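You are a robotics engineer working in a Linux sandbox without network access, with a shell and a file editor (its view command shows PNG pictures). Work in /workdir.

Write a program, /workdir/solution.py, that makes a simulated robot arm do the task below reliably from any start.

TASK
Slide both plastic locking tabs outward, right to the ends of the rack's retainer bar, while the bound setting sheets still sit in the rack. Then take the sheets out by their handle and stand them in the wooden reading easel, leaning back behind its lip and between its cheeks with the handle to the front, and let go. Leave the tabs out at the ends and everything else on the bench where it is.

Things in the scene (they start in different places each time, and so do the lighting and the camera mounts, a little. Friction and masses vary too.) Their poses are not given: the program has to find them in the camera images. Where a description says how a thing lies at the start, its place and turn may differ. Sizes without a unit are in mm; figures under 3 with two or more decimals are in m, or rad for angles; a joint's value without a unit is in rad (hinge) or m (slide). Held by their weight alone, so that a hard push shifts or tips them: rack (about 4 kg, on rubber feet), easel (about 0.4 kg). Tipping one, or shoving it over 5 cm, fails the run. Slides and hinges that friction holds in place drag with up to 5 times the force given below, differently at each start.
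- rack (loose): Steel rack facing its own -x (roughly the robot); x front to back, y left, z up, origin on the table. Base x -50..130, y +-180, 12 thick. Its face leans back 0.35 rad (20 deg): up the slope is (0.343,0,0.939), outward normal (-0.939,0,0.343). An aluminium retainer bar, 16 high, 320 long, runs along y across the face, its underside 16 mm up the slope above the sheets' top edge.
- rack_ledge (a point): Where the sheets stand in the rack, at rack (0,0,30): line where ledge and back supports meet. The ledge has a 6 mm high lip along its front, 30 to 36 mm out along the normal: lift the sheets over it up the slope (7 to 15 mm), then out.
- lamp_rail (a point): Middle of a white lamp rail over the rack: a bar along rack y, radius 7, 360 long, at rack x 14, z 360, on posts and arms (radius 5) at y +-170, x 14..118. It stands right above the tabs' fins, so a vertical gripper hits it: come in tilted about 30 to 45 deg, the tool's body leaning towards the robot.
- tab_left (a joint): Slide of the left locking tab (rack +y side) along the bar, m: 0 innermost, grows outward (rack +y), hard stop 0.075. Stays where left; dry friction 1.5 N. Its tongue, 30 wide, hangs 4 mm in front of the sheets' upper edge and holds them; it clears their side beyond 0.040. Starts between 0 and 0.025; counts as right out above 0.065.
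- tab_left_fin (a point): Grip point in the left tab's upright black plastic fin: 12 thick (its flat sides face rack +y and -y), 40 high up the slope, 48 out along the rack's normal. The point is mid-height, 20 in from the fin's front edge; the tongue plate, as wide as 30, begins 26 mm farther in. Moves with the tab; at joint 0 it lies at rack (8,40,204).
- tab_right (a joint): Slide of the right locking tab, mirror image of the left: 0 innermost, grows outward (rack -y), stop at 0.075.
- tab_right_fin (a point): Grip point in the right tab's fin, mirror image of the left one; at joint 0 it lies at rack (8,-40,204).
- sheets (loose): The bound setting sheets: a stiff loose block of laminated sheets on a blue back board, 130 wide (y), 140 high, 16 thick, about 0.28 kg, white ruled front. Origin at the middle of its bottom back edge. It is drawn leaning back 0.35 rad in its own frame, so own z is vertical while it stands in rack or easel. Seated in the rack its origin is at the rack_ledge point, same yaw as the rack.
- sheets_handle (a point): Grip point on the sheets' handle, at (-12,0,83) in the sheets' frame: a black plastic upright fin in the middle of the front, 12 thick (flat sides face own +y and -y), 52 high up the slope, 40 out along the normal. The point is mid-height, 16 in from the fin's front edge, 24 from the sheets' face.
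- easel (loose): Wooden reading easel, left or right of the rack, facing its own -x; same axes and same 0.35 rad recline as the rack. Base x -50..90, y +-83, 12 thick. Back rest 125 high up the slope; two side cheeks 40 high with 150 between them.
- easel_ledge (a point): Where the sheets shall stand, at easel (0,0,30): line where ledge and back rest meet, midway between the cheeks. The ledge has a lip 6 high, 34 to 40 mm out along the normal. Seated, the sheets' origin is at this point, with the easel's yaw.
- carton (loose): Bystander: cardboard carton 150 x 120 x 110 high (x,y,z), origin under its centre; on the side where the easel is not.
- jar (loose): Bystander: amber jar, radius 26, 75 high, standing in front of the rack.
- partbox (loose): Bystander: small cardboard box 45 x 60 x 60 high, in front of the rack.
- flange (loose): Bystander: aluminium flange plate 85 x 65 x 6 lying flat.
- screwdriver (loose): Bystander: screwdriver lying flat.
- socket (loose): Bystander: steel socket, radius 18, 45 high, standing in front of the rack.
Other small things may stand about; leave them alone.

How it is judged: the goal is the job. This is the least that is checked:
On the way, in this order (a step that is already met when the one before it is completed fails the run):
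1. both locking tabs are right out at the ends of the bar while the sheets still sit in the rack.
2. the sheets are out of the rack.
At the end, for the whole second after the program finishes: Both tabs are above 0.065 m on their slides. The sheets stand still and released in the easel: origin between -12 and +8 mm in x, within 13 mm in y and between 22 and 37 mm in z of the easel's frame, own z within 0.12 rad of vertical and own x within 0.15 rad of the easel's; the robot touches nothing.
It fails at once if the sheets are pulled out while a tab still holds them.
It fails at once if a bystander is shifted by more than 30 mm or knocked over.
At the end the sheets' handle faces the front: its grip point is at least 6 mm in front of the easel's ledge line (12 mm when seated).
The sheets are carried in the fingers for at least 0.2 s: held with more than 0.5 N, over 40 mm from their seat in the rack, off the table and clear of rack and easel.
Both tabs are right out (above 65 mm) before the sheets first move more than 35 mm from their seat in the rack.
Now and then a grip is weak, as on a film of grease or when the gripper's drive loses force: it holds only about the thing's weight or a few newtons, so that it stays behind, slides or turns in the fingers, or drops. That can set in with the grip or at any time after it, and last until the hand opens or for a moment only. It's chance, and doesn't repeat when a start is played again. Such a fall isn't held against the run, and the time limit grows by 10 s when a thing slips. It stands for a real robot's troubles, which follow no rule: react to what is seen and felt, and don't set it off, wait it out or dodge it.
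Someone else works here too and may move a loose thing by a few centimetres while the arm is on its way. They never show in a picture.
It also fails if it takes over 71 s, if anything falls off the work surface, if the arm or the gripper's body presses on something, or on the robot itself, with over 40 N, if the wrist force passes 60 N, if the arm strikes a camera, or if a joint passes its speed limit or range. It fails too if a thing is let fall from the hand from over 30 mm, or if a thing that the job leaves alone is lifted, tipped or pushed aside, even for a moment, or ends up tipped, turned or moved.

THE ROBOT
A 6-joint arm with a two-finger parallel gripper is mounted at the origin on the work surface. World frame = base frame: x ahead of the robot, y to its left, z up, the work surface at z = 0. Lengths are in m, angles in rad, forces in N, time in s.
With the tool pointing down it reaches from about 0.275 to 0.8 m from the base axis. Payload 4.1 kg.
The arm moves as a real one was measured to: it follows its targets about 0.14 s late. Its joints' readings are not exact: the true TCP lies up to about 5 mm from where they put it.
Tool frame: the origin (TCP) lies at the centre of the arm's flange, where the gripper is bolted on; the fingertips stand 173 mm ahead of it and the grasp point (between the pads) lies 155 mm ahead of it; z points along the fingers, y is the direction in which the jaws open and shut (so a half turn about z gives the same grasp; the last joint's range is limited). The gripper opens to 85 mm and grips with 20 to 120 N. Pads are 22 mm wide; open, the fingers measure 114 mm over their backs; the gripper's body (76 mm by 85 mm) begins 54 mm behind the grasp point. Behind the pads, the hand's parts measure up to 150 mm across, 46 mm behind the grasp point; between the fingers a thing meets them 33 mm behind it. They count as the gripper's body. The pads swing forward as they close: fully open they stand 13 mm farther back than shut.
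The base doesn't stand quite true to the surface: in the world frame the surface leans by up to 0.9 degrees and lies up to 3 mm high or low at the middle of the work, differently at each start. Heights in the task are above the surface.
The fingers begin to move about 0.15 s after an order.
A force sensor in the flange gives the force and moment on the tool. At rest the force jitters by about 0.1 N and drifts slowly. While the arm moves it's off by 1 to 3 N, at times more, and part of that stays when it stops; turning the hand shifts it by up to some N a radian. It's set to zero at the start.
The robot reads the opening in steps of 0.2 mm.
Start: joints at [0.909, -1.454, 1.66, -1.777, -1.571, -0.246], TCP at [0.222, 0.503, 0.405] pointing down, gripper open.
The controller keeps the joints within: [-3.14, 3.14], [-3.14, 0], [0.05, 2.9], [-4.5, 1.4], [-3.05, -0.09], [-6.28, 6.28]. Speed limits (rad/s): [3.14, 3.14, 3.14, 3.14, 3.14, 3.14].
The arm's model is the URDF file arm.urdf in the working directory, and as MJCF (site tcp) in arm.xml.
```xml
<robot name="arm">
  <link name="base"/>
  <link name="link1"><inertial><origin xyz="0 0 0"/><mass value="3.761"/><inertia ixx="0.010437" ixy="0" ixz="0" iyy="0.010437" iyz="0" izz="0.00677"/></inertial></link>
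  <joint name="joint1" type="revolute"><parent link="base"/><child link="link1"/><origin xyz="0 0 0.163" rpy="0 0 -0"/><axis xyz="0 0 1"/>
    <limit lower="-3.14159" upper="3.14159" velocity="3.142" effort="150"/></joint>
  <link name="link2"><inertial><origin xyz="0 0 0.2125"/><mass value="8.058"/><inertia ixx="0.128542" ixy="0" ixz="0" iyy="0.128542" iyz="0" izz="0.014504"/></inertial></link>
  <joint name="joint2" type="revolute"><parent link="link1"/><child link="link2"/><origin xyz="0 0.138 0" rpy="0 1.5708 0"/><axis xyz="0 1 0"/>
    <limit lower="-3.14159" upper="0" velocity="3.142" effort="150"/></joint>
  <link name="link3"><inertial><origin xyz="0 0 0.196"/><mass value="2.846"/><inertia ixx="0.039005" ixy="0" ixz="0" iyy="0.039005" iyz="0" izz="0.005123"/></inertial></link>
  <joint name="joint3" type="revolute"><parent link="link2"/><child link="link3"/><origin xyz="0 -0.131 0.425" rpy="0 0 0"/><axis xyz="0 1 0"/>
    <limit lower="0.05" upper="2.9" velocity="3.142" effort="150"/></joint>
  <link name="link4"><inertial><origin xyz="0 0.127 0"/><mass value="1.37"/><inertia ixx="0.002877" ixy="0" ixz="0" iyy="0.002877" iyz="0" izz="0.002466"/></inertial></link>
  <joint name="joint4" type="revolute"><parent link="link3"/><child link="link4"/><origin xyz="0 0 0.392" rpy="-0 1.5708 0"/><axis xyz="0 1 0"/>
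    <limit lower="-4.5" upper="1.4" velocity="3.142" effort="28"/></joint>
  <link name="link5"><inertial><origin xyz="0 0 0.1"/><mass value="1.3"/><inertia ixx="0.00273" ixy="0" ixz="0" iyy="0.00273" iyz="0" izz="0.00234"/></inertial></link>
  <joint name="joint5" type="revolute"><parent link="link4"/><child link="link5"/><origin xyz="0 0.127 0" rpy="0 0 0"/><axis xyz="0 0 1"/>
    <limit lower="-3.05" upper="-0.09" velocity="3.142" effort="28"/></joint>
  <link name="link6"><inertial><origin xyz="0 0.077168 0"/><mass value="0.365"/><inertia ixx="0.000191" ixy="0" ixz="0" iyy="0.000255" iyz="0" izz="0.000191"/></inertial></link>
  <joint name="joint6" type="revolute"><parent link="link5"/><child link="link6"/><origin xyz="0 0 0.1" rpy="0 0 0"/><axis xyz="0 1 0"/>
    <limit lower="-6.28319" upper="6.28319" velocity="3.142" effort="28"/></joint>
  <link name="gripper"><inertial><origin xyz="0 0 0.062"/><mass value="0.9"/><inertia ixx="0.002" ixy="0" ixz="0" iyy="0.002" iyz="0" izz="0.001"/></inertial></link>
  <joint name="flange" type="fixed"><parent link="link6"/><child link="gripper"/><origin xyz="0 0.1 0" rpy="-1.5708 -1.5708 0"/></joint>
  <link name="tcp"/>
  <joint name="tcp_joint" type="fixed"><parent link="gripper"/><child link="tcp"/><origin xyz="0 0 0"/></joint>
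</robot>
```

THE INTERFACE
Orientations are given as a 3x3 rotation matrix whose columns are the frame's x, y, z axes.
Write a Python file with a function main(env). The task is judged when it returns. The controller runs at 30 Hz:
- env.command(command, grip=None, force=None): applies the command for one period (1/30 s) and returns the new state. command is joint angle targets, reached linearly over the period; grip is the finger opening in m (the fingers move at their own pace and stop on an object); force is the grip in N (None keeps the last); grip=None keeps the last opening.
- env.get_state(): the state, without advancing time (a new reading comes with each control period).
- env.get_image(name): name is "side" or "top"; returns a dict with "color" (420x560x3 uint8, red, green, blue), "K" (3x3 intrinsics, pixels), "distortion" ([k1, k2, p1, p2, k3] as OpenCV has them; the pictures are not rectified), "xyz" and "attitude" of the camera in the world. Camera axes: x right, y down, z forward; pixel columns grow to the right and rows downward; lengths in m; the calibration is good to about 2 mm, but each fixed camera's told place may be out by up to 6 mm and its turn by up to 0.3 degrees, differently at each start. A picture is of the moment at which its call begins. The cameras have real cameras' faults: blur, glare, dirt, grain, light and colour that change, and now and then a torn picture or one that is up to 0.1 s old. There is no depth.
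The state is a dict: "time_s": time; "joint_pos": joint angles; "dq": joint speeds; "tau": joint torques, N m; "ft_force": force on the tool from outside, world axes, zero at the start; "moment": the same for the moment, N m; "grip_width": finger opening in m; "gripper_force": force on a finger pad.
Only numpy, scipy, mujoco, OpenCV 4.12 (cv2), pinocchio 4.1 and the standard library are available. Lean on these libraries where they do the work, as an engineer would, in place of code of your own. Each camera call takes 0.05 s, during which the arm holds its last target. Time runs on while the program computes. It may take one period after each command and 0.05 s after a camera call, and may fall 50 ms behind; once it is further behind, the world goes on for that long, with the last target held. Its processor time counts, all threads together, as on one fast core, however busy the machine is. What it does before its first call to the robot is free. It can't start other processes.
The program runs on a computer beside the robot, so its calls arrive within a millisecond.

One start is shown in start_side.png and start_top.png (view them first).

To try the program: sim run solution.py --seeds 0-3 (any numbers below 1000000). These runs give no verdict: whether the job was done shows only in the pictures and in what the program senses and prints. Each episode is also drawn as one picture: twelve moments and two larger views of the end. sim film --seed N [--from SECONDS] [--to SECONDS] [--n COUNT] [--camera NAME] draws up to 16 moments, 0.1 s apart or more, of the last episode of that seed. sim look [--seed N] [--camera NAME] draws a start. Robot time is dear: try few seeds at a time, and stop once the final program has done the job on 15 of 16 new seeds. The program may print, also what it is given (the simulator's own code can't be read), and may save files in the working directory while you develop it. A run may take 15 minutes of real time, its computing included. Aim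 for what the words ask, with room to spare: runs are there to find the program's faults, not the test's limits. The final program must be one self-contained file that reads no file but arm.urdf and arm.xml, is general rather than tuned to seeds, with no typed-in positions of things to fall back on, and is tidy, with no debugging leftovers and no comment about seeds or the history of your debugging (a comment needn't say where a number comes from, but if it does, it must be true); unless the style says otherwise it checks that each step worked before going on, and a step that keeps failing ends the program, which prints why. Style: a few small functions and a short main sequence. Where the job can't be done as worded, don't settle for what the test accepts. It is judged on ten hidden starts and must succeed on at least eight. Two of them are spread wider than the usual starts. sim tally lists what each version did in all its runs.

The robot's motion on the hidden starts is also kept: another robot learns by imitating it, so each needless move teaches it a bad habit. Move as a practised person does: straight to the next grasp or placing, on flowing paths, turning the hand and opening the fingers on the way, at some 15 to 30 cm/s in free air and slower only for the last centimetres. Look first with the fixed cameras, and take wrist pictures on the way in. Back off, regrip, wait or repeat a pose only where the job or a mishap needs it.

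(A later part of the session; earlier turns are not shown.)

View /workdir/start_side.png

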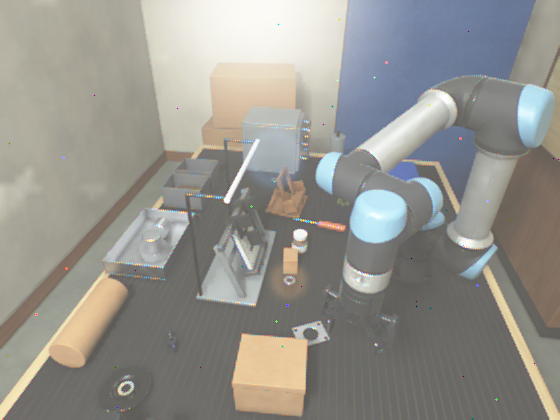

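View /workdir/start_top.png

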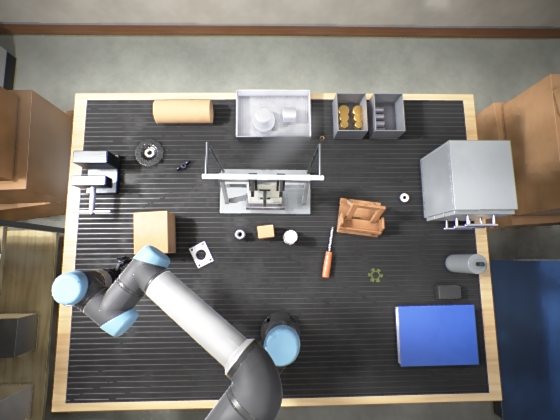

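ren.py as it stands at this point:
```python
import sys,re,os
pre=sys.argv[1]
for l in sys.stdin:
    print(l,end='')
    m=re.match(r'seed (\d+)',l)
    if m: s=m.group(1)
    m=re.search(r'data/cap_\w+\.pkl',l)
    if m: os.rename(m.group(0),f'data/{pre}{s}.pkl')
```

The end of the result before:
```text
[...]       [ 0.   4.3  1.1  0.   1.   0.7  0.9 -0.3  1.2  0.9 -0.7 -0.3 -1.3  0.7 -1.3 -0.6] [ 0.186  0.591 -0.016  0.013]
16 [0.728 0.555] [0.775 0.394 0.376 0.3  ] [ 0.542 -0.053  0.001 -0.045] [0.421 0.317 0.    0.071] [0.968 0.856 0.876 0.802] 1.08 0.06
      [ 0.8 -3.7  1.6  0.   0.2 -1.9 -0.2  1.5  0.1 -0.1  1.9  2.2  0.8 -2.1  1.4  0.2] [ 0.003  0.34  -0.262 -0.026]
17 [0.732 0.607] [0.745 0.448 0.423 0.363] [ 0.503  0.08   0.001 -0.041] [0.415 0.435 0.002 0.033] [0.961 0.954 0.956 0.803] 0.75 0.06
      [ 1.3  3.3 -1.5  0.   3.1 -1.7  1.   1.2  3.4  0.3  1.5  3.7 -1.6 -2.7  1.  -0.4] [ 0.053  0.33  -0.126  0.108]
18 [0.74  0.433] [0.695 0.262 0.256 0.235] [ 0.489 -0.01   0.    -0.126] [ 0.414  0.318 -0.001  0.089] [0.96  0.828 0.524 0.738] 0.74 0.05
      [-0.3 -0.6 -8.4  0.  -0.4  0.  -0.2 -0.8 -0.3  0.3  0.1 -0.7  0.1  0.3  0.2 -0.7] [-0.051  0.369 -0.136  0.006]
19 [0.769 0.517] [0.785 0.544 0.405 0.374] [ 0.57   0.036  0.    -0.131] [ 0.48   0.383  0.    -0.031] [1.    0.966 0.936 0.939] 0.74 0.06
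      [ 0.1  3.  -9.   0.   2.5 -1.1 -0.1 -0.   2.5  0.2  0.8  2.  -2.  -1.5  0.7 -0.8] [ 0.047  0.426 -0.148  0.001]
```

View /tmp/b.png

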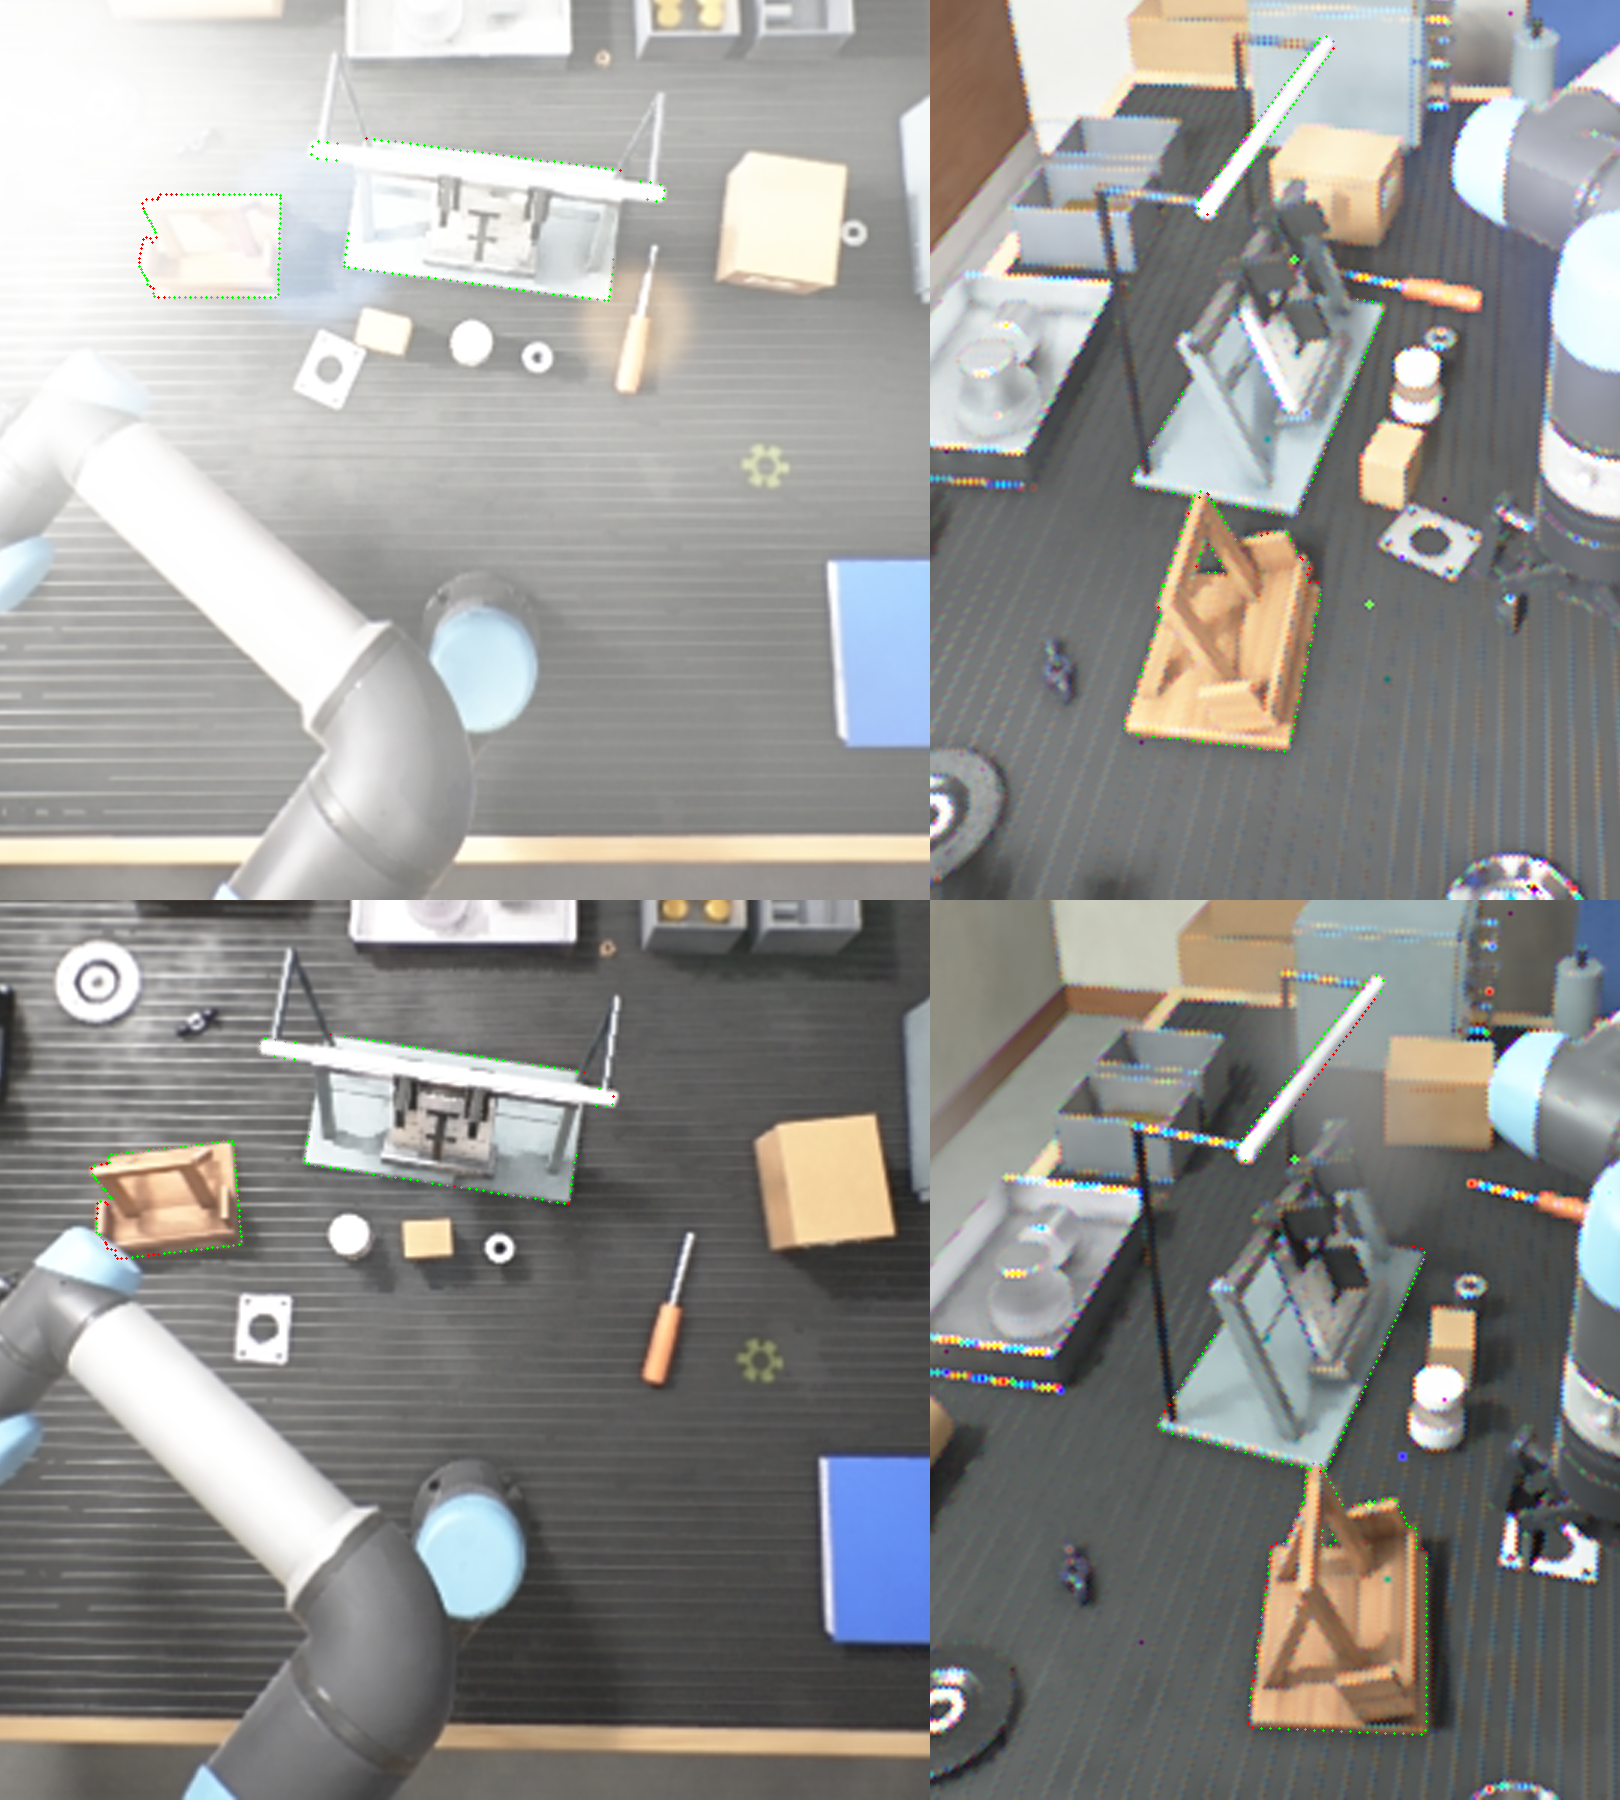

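```bash
cd /workdir; cat > arm.py <<'E'
import mujoco
RATE = 30
GRASP_POINT = frame((0, 0, 0.155))
JOINT_LOW = np.array([-3.14, -3.14, 0.05, -4.5, -3.05, -6.28]) + 0.02
JOINT_HIGH = np.array([3.14, 0, 2.9, 1.4, -0.09, 6.28]) - 0.02


class Failure(Exception):
    pass


def turn_between(A, B):
    return cv2.Rodrigues(B[:3, :3] @ A[:3, :3].T)[0].ravel()


class Arm:
    """Moves the grasp point; all poses are 4x4 matrices of the tool frame shifted to that point."""

    def __init__(self, env):
        self.model = mujoco.MjModel.from_xml_path("arm.xml")
        self.data = mujoco.MjData(self.model)
        self.env, self.state = env, env.get_state()
        self.target = np.array(self.state["joint_pos"])

    def fk(self, q):
        self.data.qpos[:] = q
        mujoco.mj_kinematics(self.model, self.data)
        T = frame(self.data.site_xpos[0])
        T[:3, :3] = self.data.site_xmat[0].reshape(3, 3)
        return T @ GRASP_POINT

    def ik(self, goal, q):
        for _ in range(20):
            T = self.fk(q)
            error = np.append(goal[:3, 3] - T[:3, 3], turn_between(T, goal))
            if norm(error) < 3e-5:
                return q
            J = np.vstack([np.cross(self.data.xaxis, T[:3, 3] - self.data.xanchor).T, self.data.xaxis.T])
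            q = np.clip(q + np.linalg.solve(J.T @ J + 1e-6 * np.eye(6), J.T @ error), JOINT_LOW, JOINT_HIGH)
        raise Failure(f"the arm cannot reach {goal[:3, 3].round(3)}")

    def pose(self):
        return self.fk(self.state["joint_pos"])

    def force(self):
        return np.array(self.state["ft_force"])

    def step(self, grip=None, force=None):
        self.state = self.env.command(self.target, grip=grip, force=force)

    def wait(self, seconds, grip=None, force=None):
        for _ in range(round(seconds * RATE)):
            self.step(grip, force)

    def move(self, legs, stop=None, grip=None, smooth=0.3):
        """Run through (pose, speed) legs with rounded corners. Halts and returns True once stop() holds."""
        start = self.fk(self.target)
        knots, times, last = [np.append(start[:3, 3], [0, 0, 0])], [0], start
        for pose, speed in legs:
            knots.append(np.append(pose[:3, 3], turn_between(start, pose)))
            length = max(norm(pose[:3, 3] - last[:3, 3]), 0.3 * norm(turn_between(last, pose)))
            times.append(times[-1] + length / speed + 1e-6)
            last = pose
        window = np.hanning(round(smooth * RATE) + 2)[1:-1]
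        ticks = np.arange(2 - len(window), times[-1] * RATE + len(window)) / RATE
        path = np.array([np.convolve(np.interp(ticks, times, k), window / window.sum(), "valid") for k in np.transpose(knots)]).T
        for point in path:
            goal = frame(point[:3], point[3:]) @ frame(-start[:3, 3]) @ start
            self.target = self.ik(goal, self.target)
            self.step(grip)
            if stop and stop():
                self.target = np.array(self.state["joint_pos"])
                return True
        return False
E
cat > logenv.py <<'E'
import pickle, os, time
class Log:
    def __init__(s,env): s.env=env; s.rows=[]; s.imgs=[]; s.notes=[]
    def command(s,c,grip=None,force=None):
        st=s.env.command(c,grip=grip,force=force); s.rows.append(dict(st,cmd=list(c),grip=grip)); return st
    def get_state(s): return s.env.get_state()
    def get_image(s,n):
        st=s.env.get_state(); im=s.env.get_image(n); s.imgs.append((n,st,im)); return im
    def save(s):
        name='data/cap_%s.pkl'%os.urandom(4).hex(); pickle.dump((s.rows,s.imgs,s.notes),open(name,'wb')); print(name)
E
cat > exp_main.py <<'E'
TILT=0.62
def hand(thing, n, y, u, flip):
    T = thing @ SLOPE @ frame((-n*MM, y*MM, u*MM)) @ frame(rotvec=(0, np.pi - TILT - 0.35, 0))
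    return T @ frame(rotvec=(0,0,np.pi*flip))
def run(env):
    np.set_printoptions(precision=4,suppress=True)
    arm=Arm(env)
    shots=[[env.get_image(n) for _ in range(3)] for n in ('top','side')]
    V=[View(s) for s in shots]
    r=find(V,RACK,(0.45,0.65),(-.2,0,.2)); e=find(V,EASEL,(.4,.6),(-.5,-.3,.3,.5))
    (R,E),sh=fit(V,[RACK,EASEL],[r[0][1],e[0][1]],calibrate=True,reaches=(5,4,3,2,2))
    env.notes+= [R,E,V[0].pose,V[1].pose]
    flip=int(hand(R,0,0,0,0)[:3,1]@arm.pose()[:3,1]<0)
    H=lambda n,y,u,T=R: hand(T,n,y,u,flip)
    def rel(T=R):
        p=apply(inv(T@SLOPE),arm.pose()[:3,3])*1000; return np.array([-p[0],p[1],p[2]]).round(1)
    def snap(tag):
        W=[View([env.get_image(n)]) for n in ('top','side')]
        for w,v in zip(W,V): w.pose=v.pose
        o=[]
        for sh,T in((RACK,R),(EASEL,E)):
            sc,P=search(W,sh,T,.06,(-.15,-.075,0,.075,.15)); (P,),s=fit(W,[sh],[P]); D=inv(T)@P; o+=[round(sc,2),D[:2,3]*1000,round(D[1,0],3),s[0].round(2)]
        print(tag,round(arm.state['time_s'],2),rel(),arm.force().round(1),*o)
    def felt(d,lim,base=0): return lambda: (arm.force()-base)@d< -lim
    arm.move([(H(125,0,195),.28)],grip=0,smooth=.5); snap('pre')
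    Y=R[:3,1]; N=-(R@SLOPE)[:3,0]; U=(R@SLOPE)[:3,2]
    arm.move([(H(63,0,170),.12)])
    c=[]
    for s in(1,-1):
        hit=arm.move([(H(63,s*80,170),.12),(H(63,s*110,170),.02)],stop=felt(s*Y,13)); c.append(rel()[1]); print(hit,rel(),arm.force()); arm.wait(.4)
    print('centre',np.mean(c),'span',c[0]-c[1]); y0=np.mean(c)
    arm.move([(H(70,-60,165),.15)]);arm.move([(H(90,y0,105),.15)],grip=.04); snap('prehandle')
    b=arm.force()
    hit=arm.move([(H(55,y0,80),.1),(H(25,y0,74),.015)],stop=felt(-N,4,b)); p=rel(); print('face',hit,p,arm.force())
    n=p[0]+6
    arm.move([(H(n,y0,74),.05)]); arm.wait(.2); print(arm.force()); arm.wait(.8,grip=0,force=60); print(arm.state['grip_width'],arm.state['gripper_force']); snap('grip')
    arm.move([(H(n,y0,85),.04),(H(n+45,y0,85),.08),(H(n+93,y0,74+40),.2)]); arm.wait(.3); snap('out')
    s=np.sign(apply(inv(E),R[:3,3])[1])
    arm.move([(H(n+66,s*140,74+55,E),.25),(H(n+45,y0,74+55,E),.2)]);arm.wait(.3); snap('preeasel')
    arm.move([(H(n+8,y0,74+18,E),.08)]); b=arm.force()
    hit=arm.move([(H(n+8,y0,74-15,E),.015)],stop=felt(-U,5,b)); print('down',hit,rel(E)-[n,0,74],arm.force())
    arm.wait(.3); snap('down'); arm.wait(.6,grip=.045)
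    arm.move([(arm.fk(arm.target)@frame((0,0,-.09)),.15)]); arm.wait(.3); snap('end')
def main(env):
    env=Log(env)
    try: run(env)
    finally: env.save()
E
cat vis.py arm.py logenv.py exp_main.py > exp.py; sim run exp.py --seeds 3-4 | python ren.py r
```

```text
seed 3: ran (24.66 s, 0.39 s of it while the program computed)
  peaks (forces smoothed over 0.04 s; joint_speed as a share of its limit): {'wrist_N': 27.69, 'joint_speed': 0.28}
  printed:
    pre 3.23 [126.4   3.7 194.3] [ 0.2 -3.5  0.6] 0.72 [-0.142  -0.0201] -0.0 [0.83 0.85] 0.72 [-0.0299  0.141 ] -0.002 [0.98 0.66]
    True [ 63.1 100.8 170.2] [ -5.0655 -13.4539   3.9512]
    True [ 62.8 -91.9 169.8] [ 0.4421 17.0403  1.262 ]
    centre 4.449999999999996 span 192.7
    prehandle 10.79 [ 89.1   1.8 107.5] [-0.7 -1.6  0.1] 0.73 [-0.0925 -0.1139] 0.0 [0.82 0.84] 0.67 [ 0.0553 -0.672 ] 0.006 [0.97 0.66]
    face True [33.4  4.5 75.7] [-9.5983 -2.0465  6.7071]
    [ 0.6775 -1.8321  0.3467]
    0.011205 59.379916191101074
    grip 14.46 [39.5  4.5 74.1] [-9.4 -2.3  7.2] 0.75 [-0.0417 -0.1568] -0.0 [0.87 0.85] 0.65 [ 0.2383 -0.4537] 0.001 [0.97 0.59]
    out 16.26 [132.4   4.5 113.7] [ 0.2 -2.6 -1.7] 0.73 [ 0.0492 -0.2115] 0.001 [0.87 0.75] 0.68 [ 0.2521 -0.5079] 0.002 [0.97 0.55]
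    preeasel 18.43 [ 141.4 -331.7  107.9] [ 0.5 -2.4 -1.6] 0.81 [ 0.1224 -0.1244] 0.001 [0.96 0.84] 0.62 [-0.4171  0.1174] -0.005 [0.66 0.83]
    down True [ 8.   4.5 -2. ] [ 0.9716 -1.2874  2.9818]
    down 21.36 [ 104.3 -332.1   51.2] [ 1.2 -2.6  0.6] 0.81 [ 0.0519 -0.1619] 0.0 [0.96 0.85] 0.61 [-0.2792  0.5697] -0.007 [0.68 0.73]
    end 23.26 [ 178.5 -331.3  102.1] [ 0.6 -2.1  0.3] 0.81 [ 0.0306 -0.1888] 0.001 [0.96 0.85] 0.5 [ 0.6092 -0.2683] -0.002 [0.74 0.51]
    data/cap_7e3aec48.pkl
seed 4: ran (23.29 s, 0.26 s of it while the program computed)
  peaks (forces smoothed over 0.04 s; joint_speed as a share of its limit): {'wrist_N': 56.1, 'joint_speed': 0.22}
  printed:
    pre 3.16 [127.6   3.3 193.8] [ 0.   5.9 -2.6] 0.8 [0.1259 0.0019] -0.0 [0.95 0.85] 0.83 [-0.0214 -0.1092] -0.004 [0.96 0.8 ]
    True [ 62.9 100.5 169.8] [-10.1431 -12.8046  -1.8653]
    True [ 62.9 -31.1 169.9] [ 2.2609 14.2446 -2.9902]
    centre 34.7 span 131.6
    prehandle 9.82 [ 89.   30.4 107.7] [ 0.1  5.7 -3. ] 0.73 [0.3423 0.8389] -0.002 [0.83 0.83] 0.83 [0.0367 0.0569] 0.003 [0.96 0.84]
    face True [70.9 34.7 91.5] [-16.3259   8.5952  13.5285]
    [-0.0697  6.734  -2.2634]
    0.0 0.0
    grip 12.09 [76.9 34.7 74. ] [-0.1  6.8 -2.1] 0.7 [2.5143 0.7746] -0.002 [0.82 0.79] 0.83 [-0.0025 -0.1853] -0.0 [0.93 0.79]
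    out 13.89 [169.8  34.7 114. ] [ 0.7  6.5 -3.3] 0.8 [2.5808 0.8813] -0.002 [0.94 0.81] 0.84 [-0.2075 -0.1971] 0.0 [0.96 0.85]
    preeasel 16.16 [246.3 366.9  83.6] [-0.5  5.4 -3.2] 0.81 [2.4662 0.775 ] -0.002 [0.99 0.78] 0.81 [-0.0886  0.2718] -0.002 [0.89 0.83]
    down False [  8.   34.7 -14.6] [-0.3107  5.6462 -2.4642]
    down 19.99 [209.4 368.2  13.6] [-0.4  6.  -2.2] 0.81 [2.4877 0.8958] -0.002 [0.99 0.78] 0.77 [-0.0101  0.0737] 0.0 [0.84 0.84]
    end 21.89 [283.2 362.4  64.6] [-0.1  6.  -3. ] 0.81 [2.635  0.8666] -0.002 [0.94 0.81] 0.83 [ 0.0824 -0.0525] 0.001 [0.96 0.85]
    data/cap_7c26696e.pkl
seed 3 drawn, picture: /workdir/pics/film_22_3.png
seed 4 drawn, picture: /workdir/pics/film_22_4.png
2 run
```

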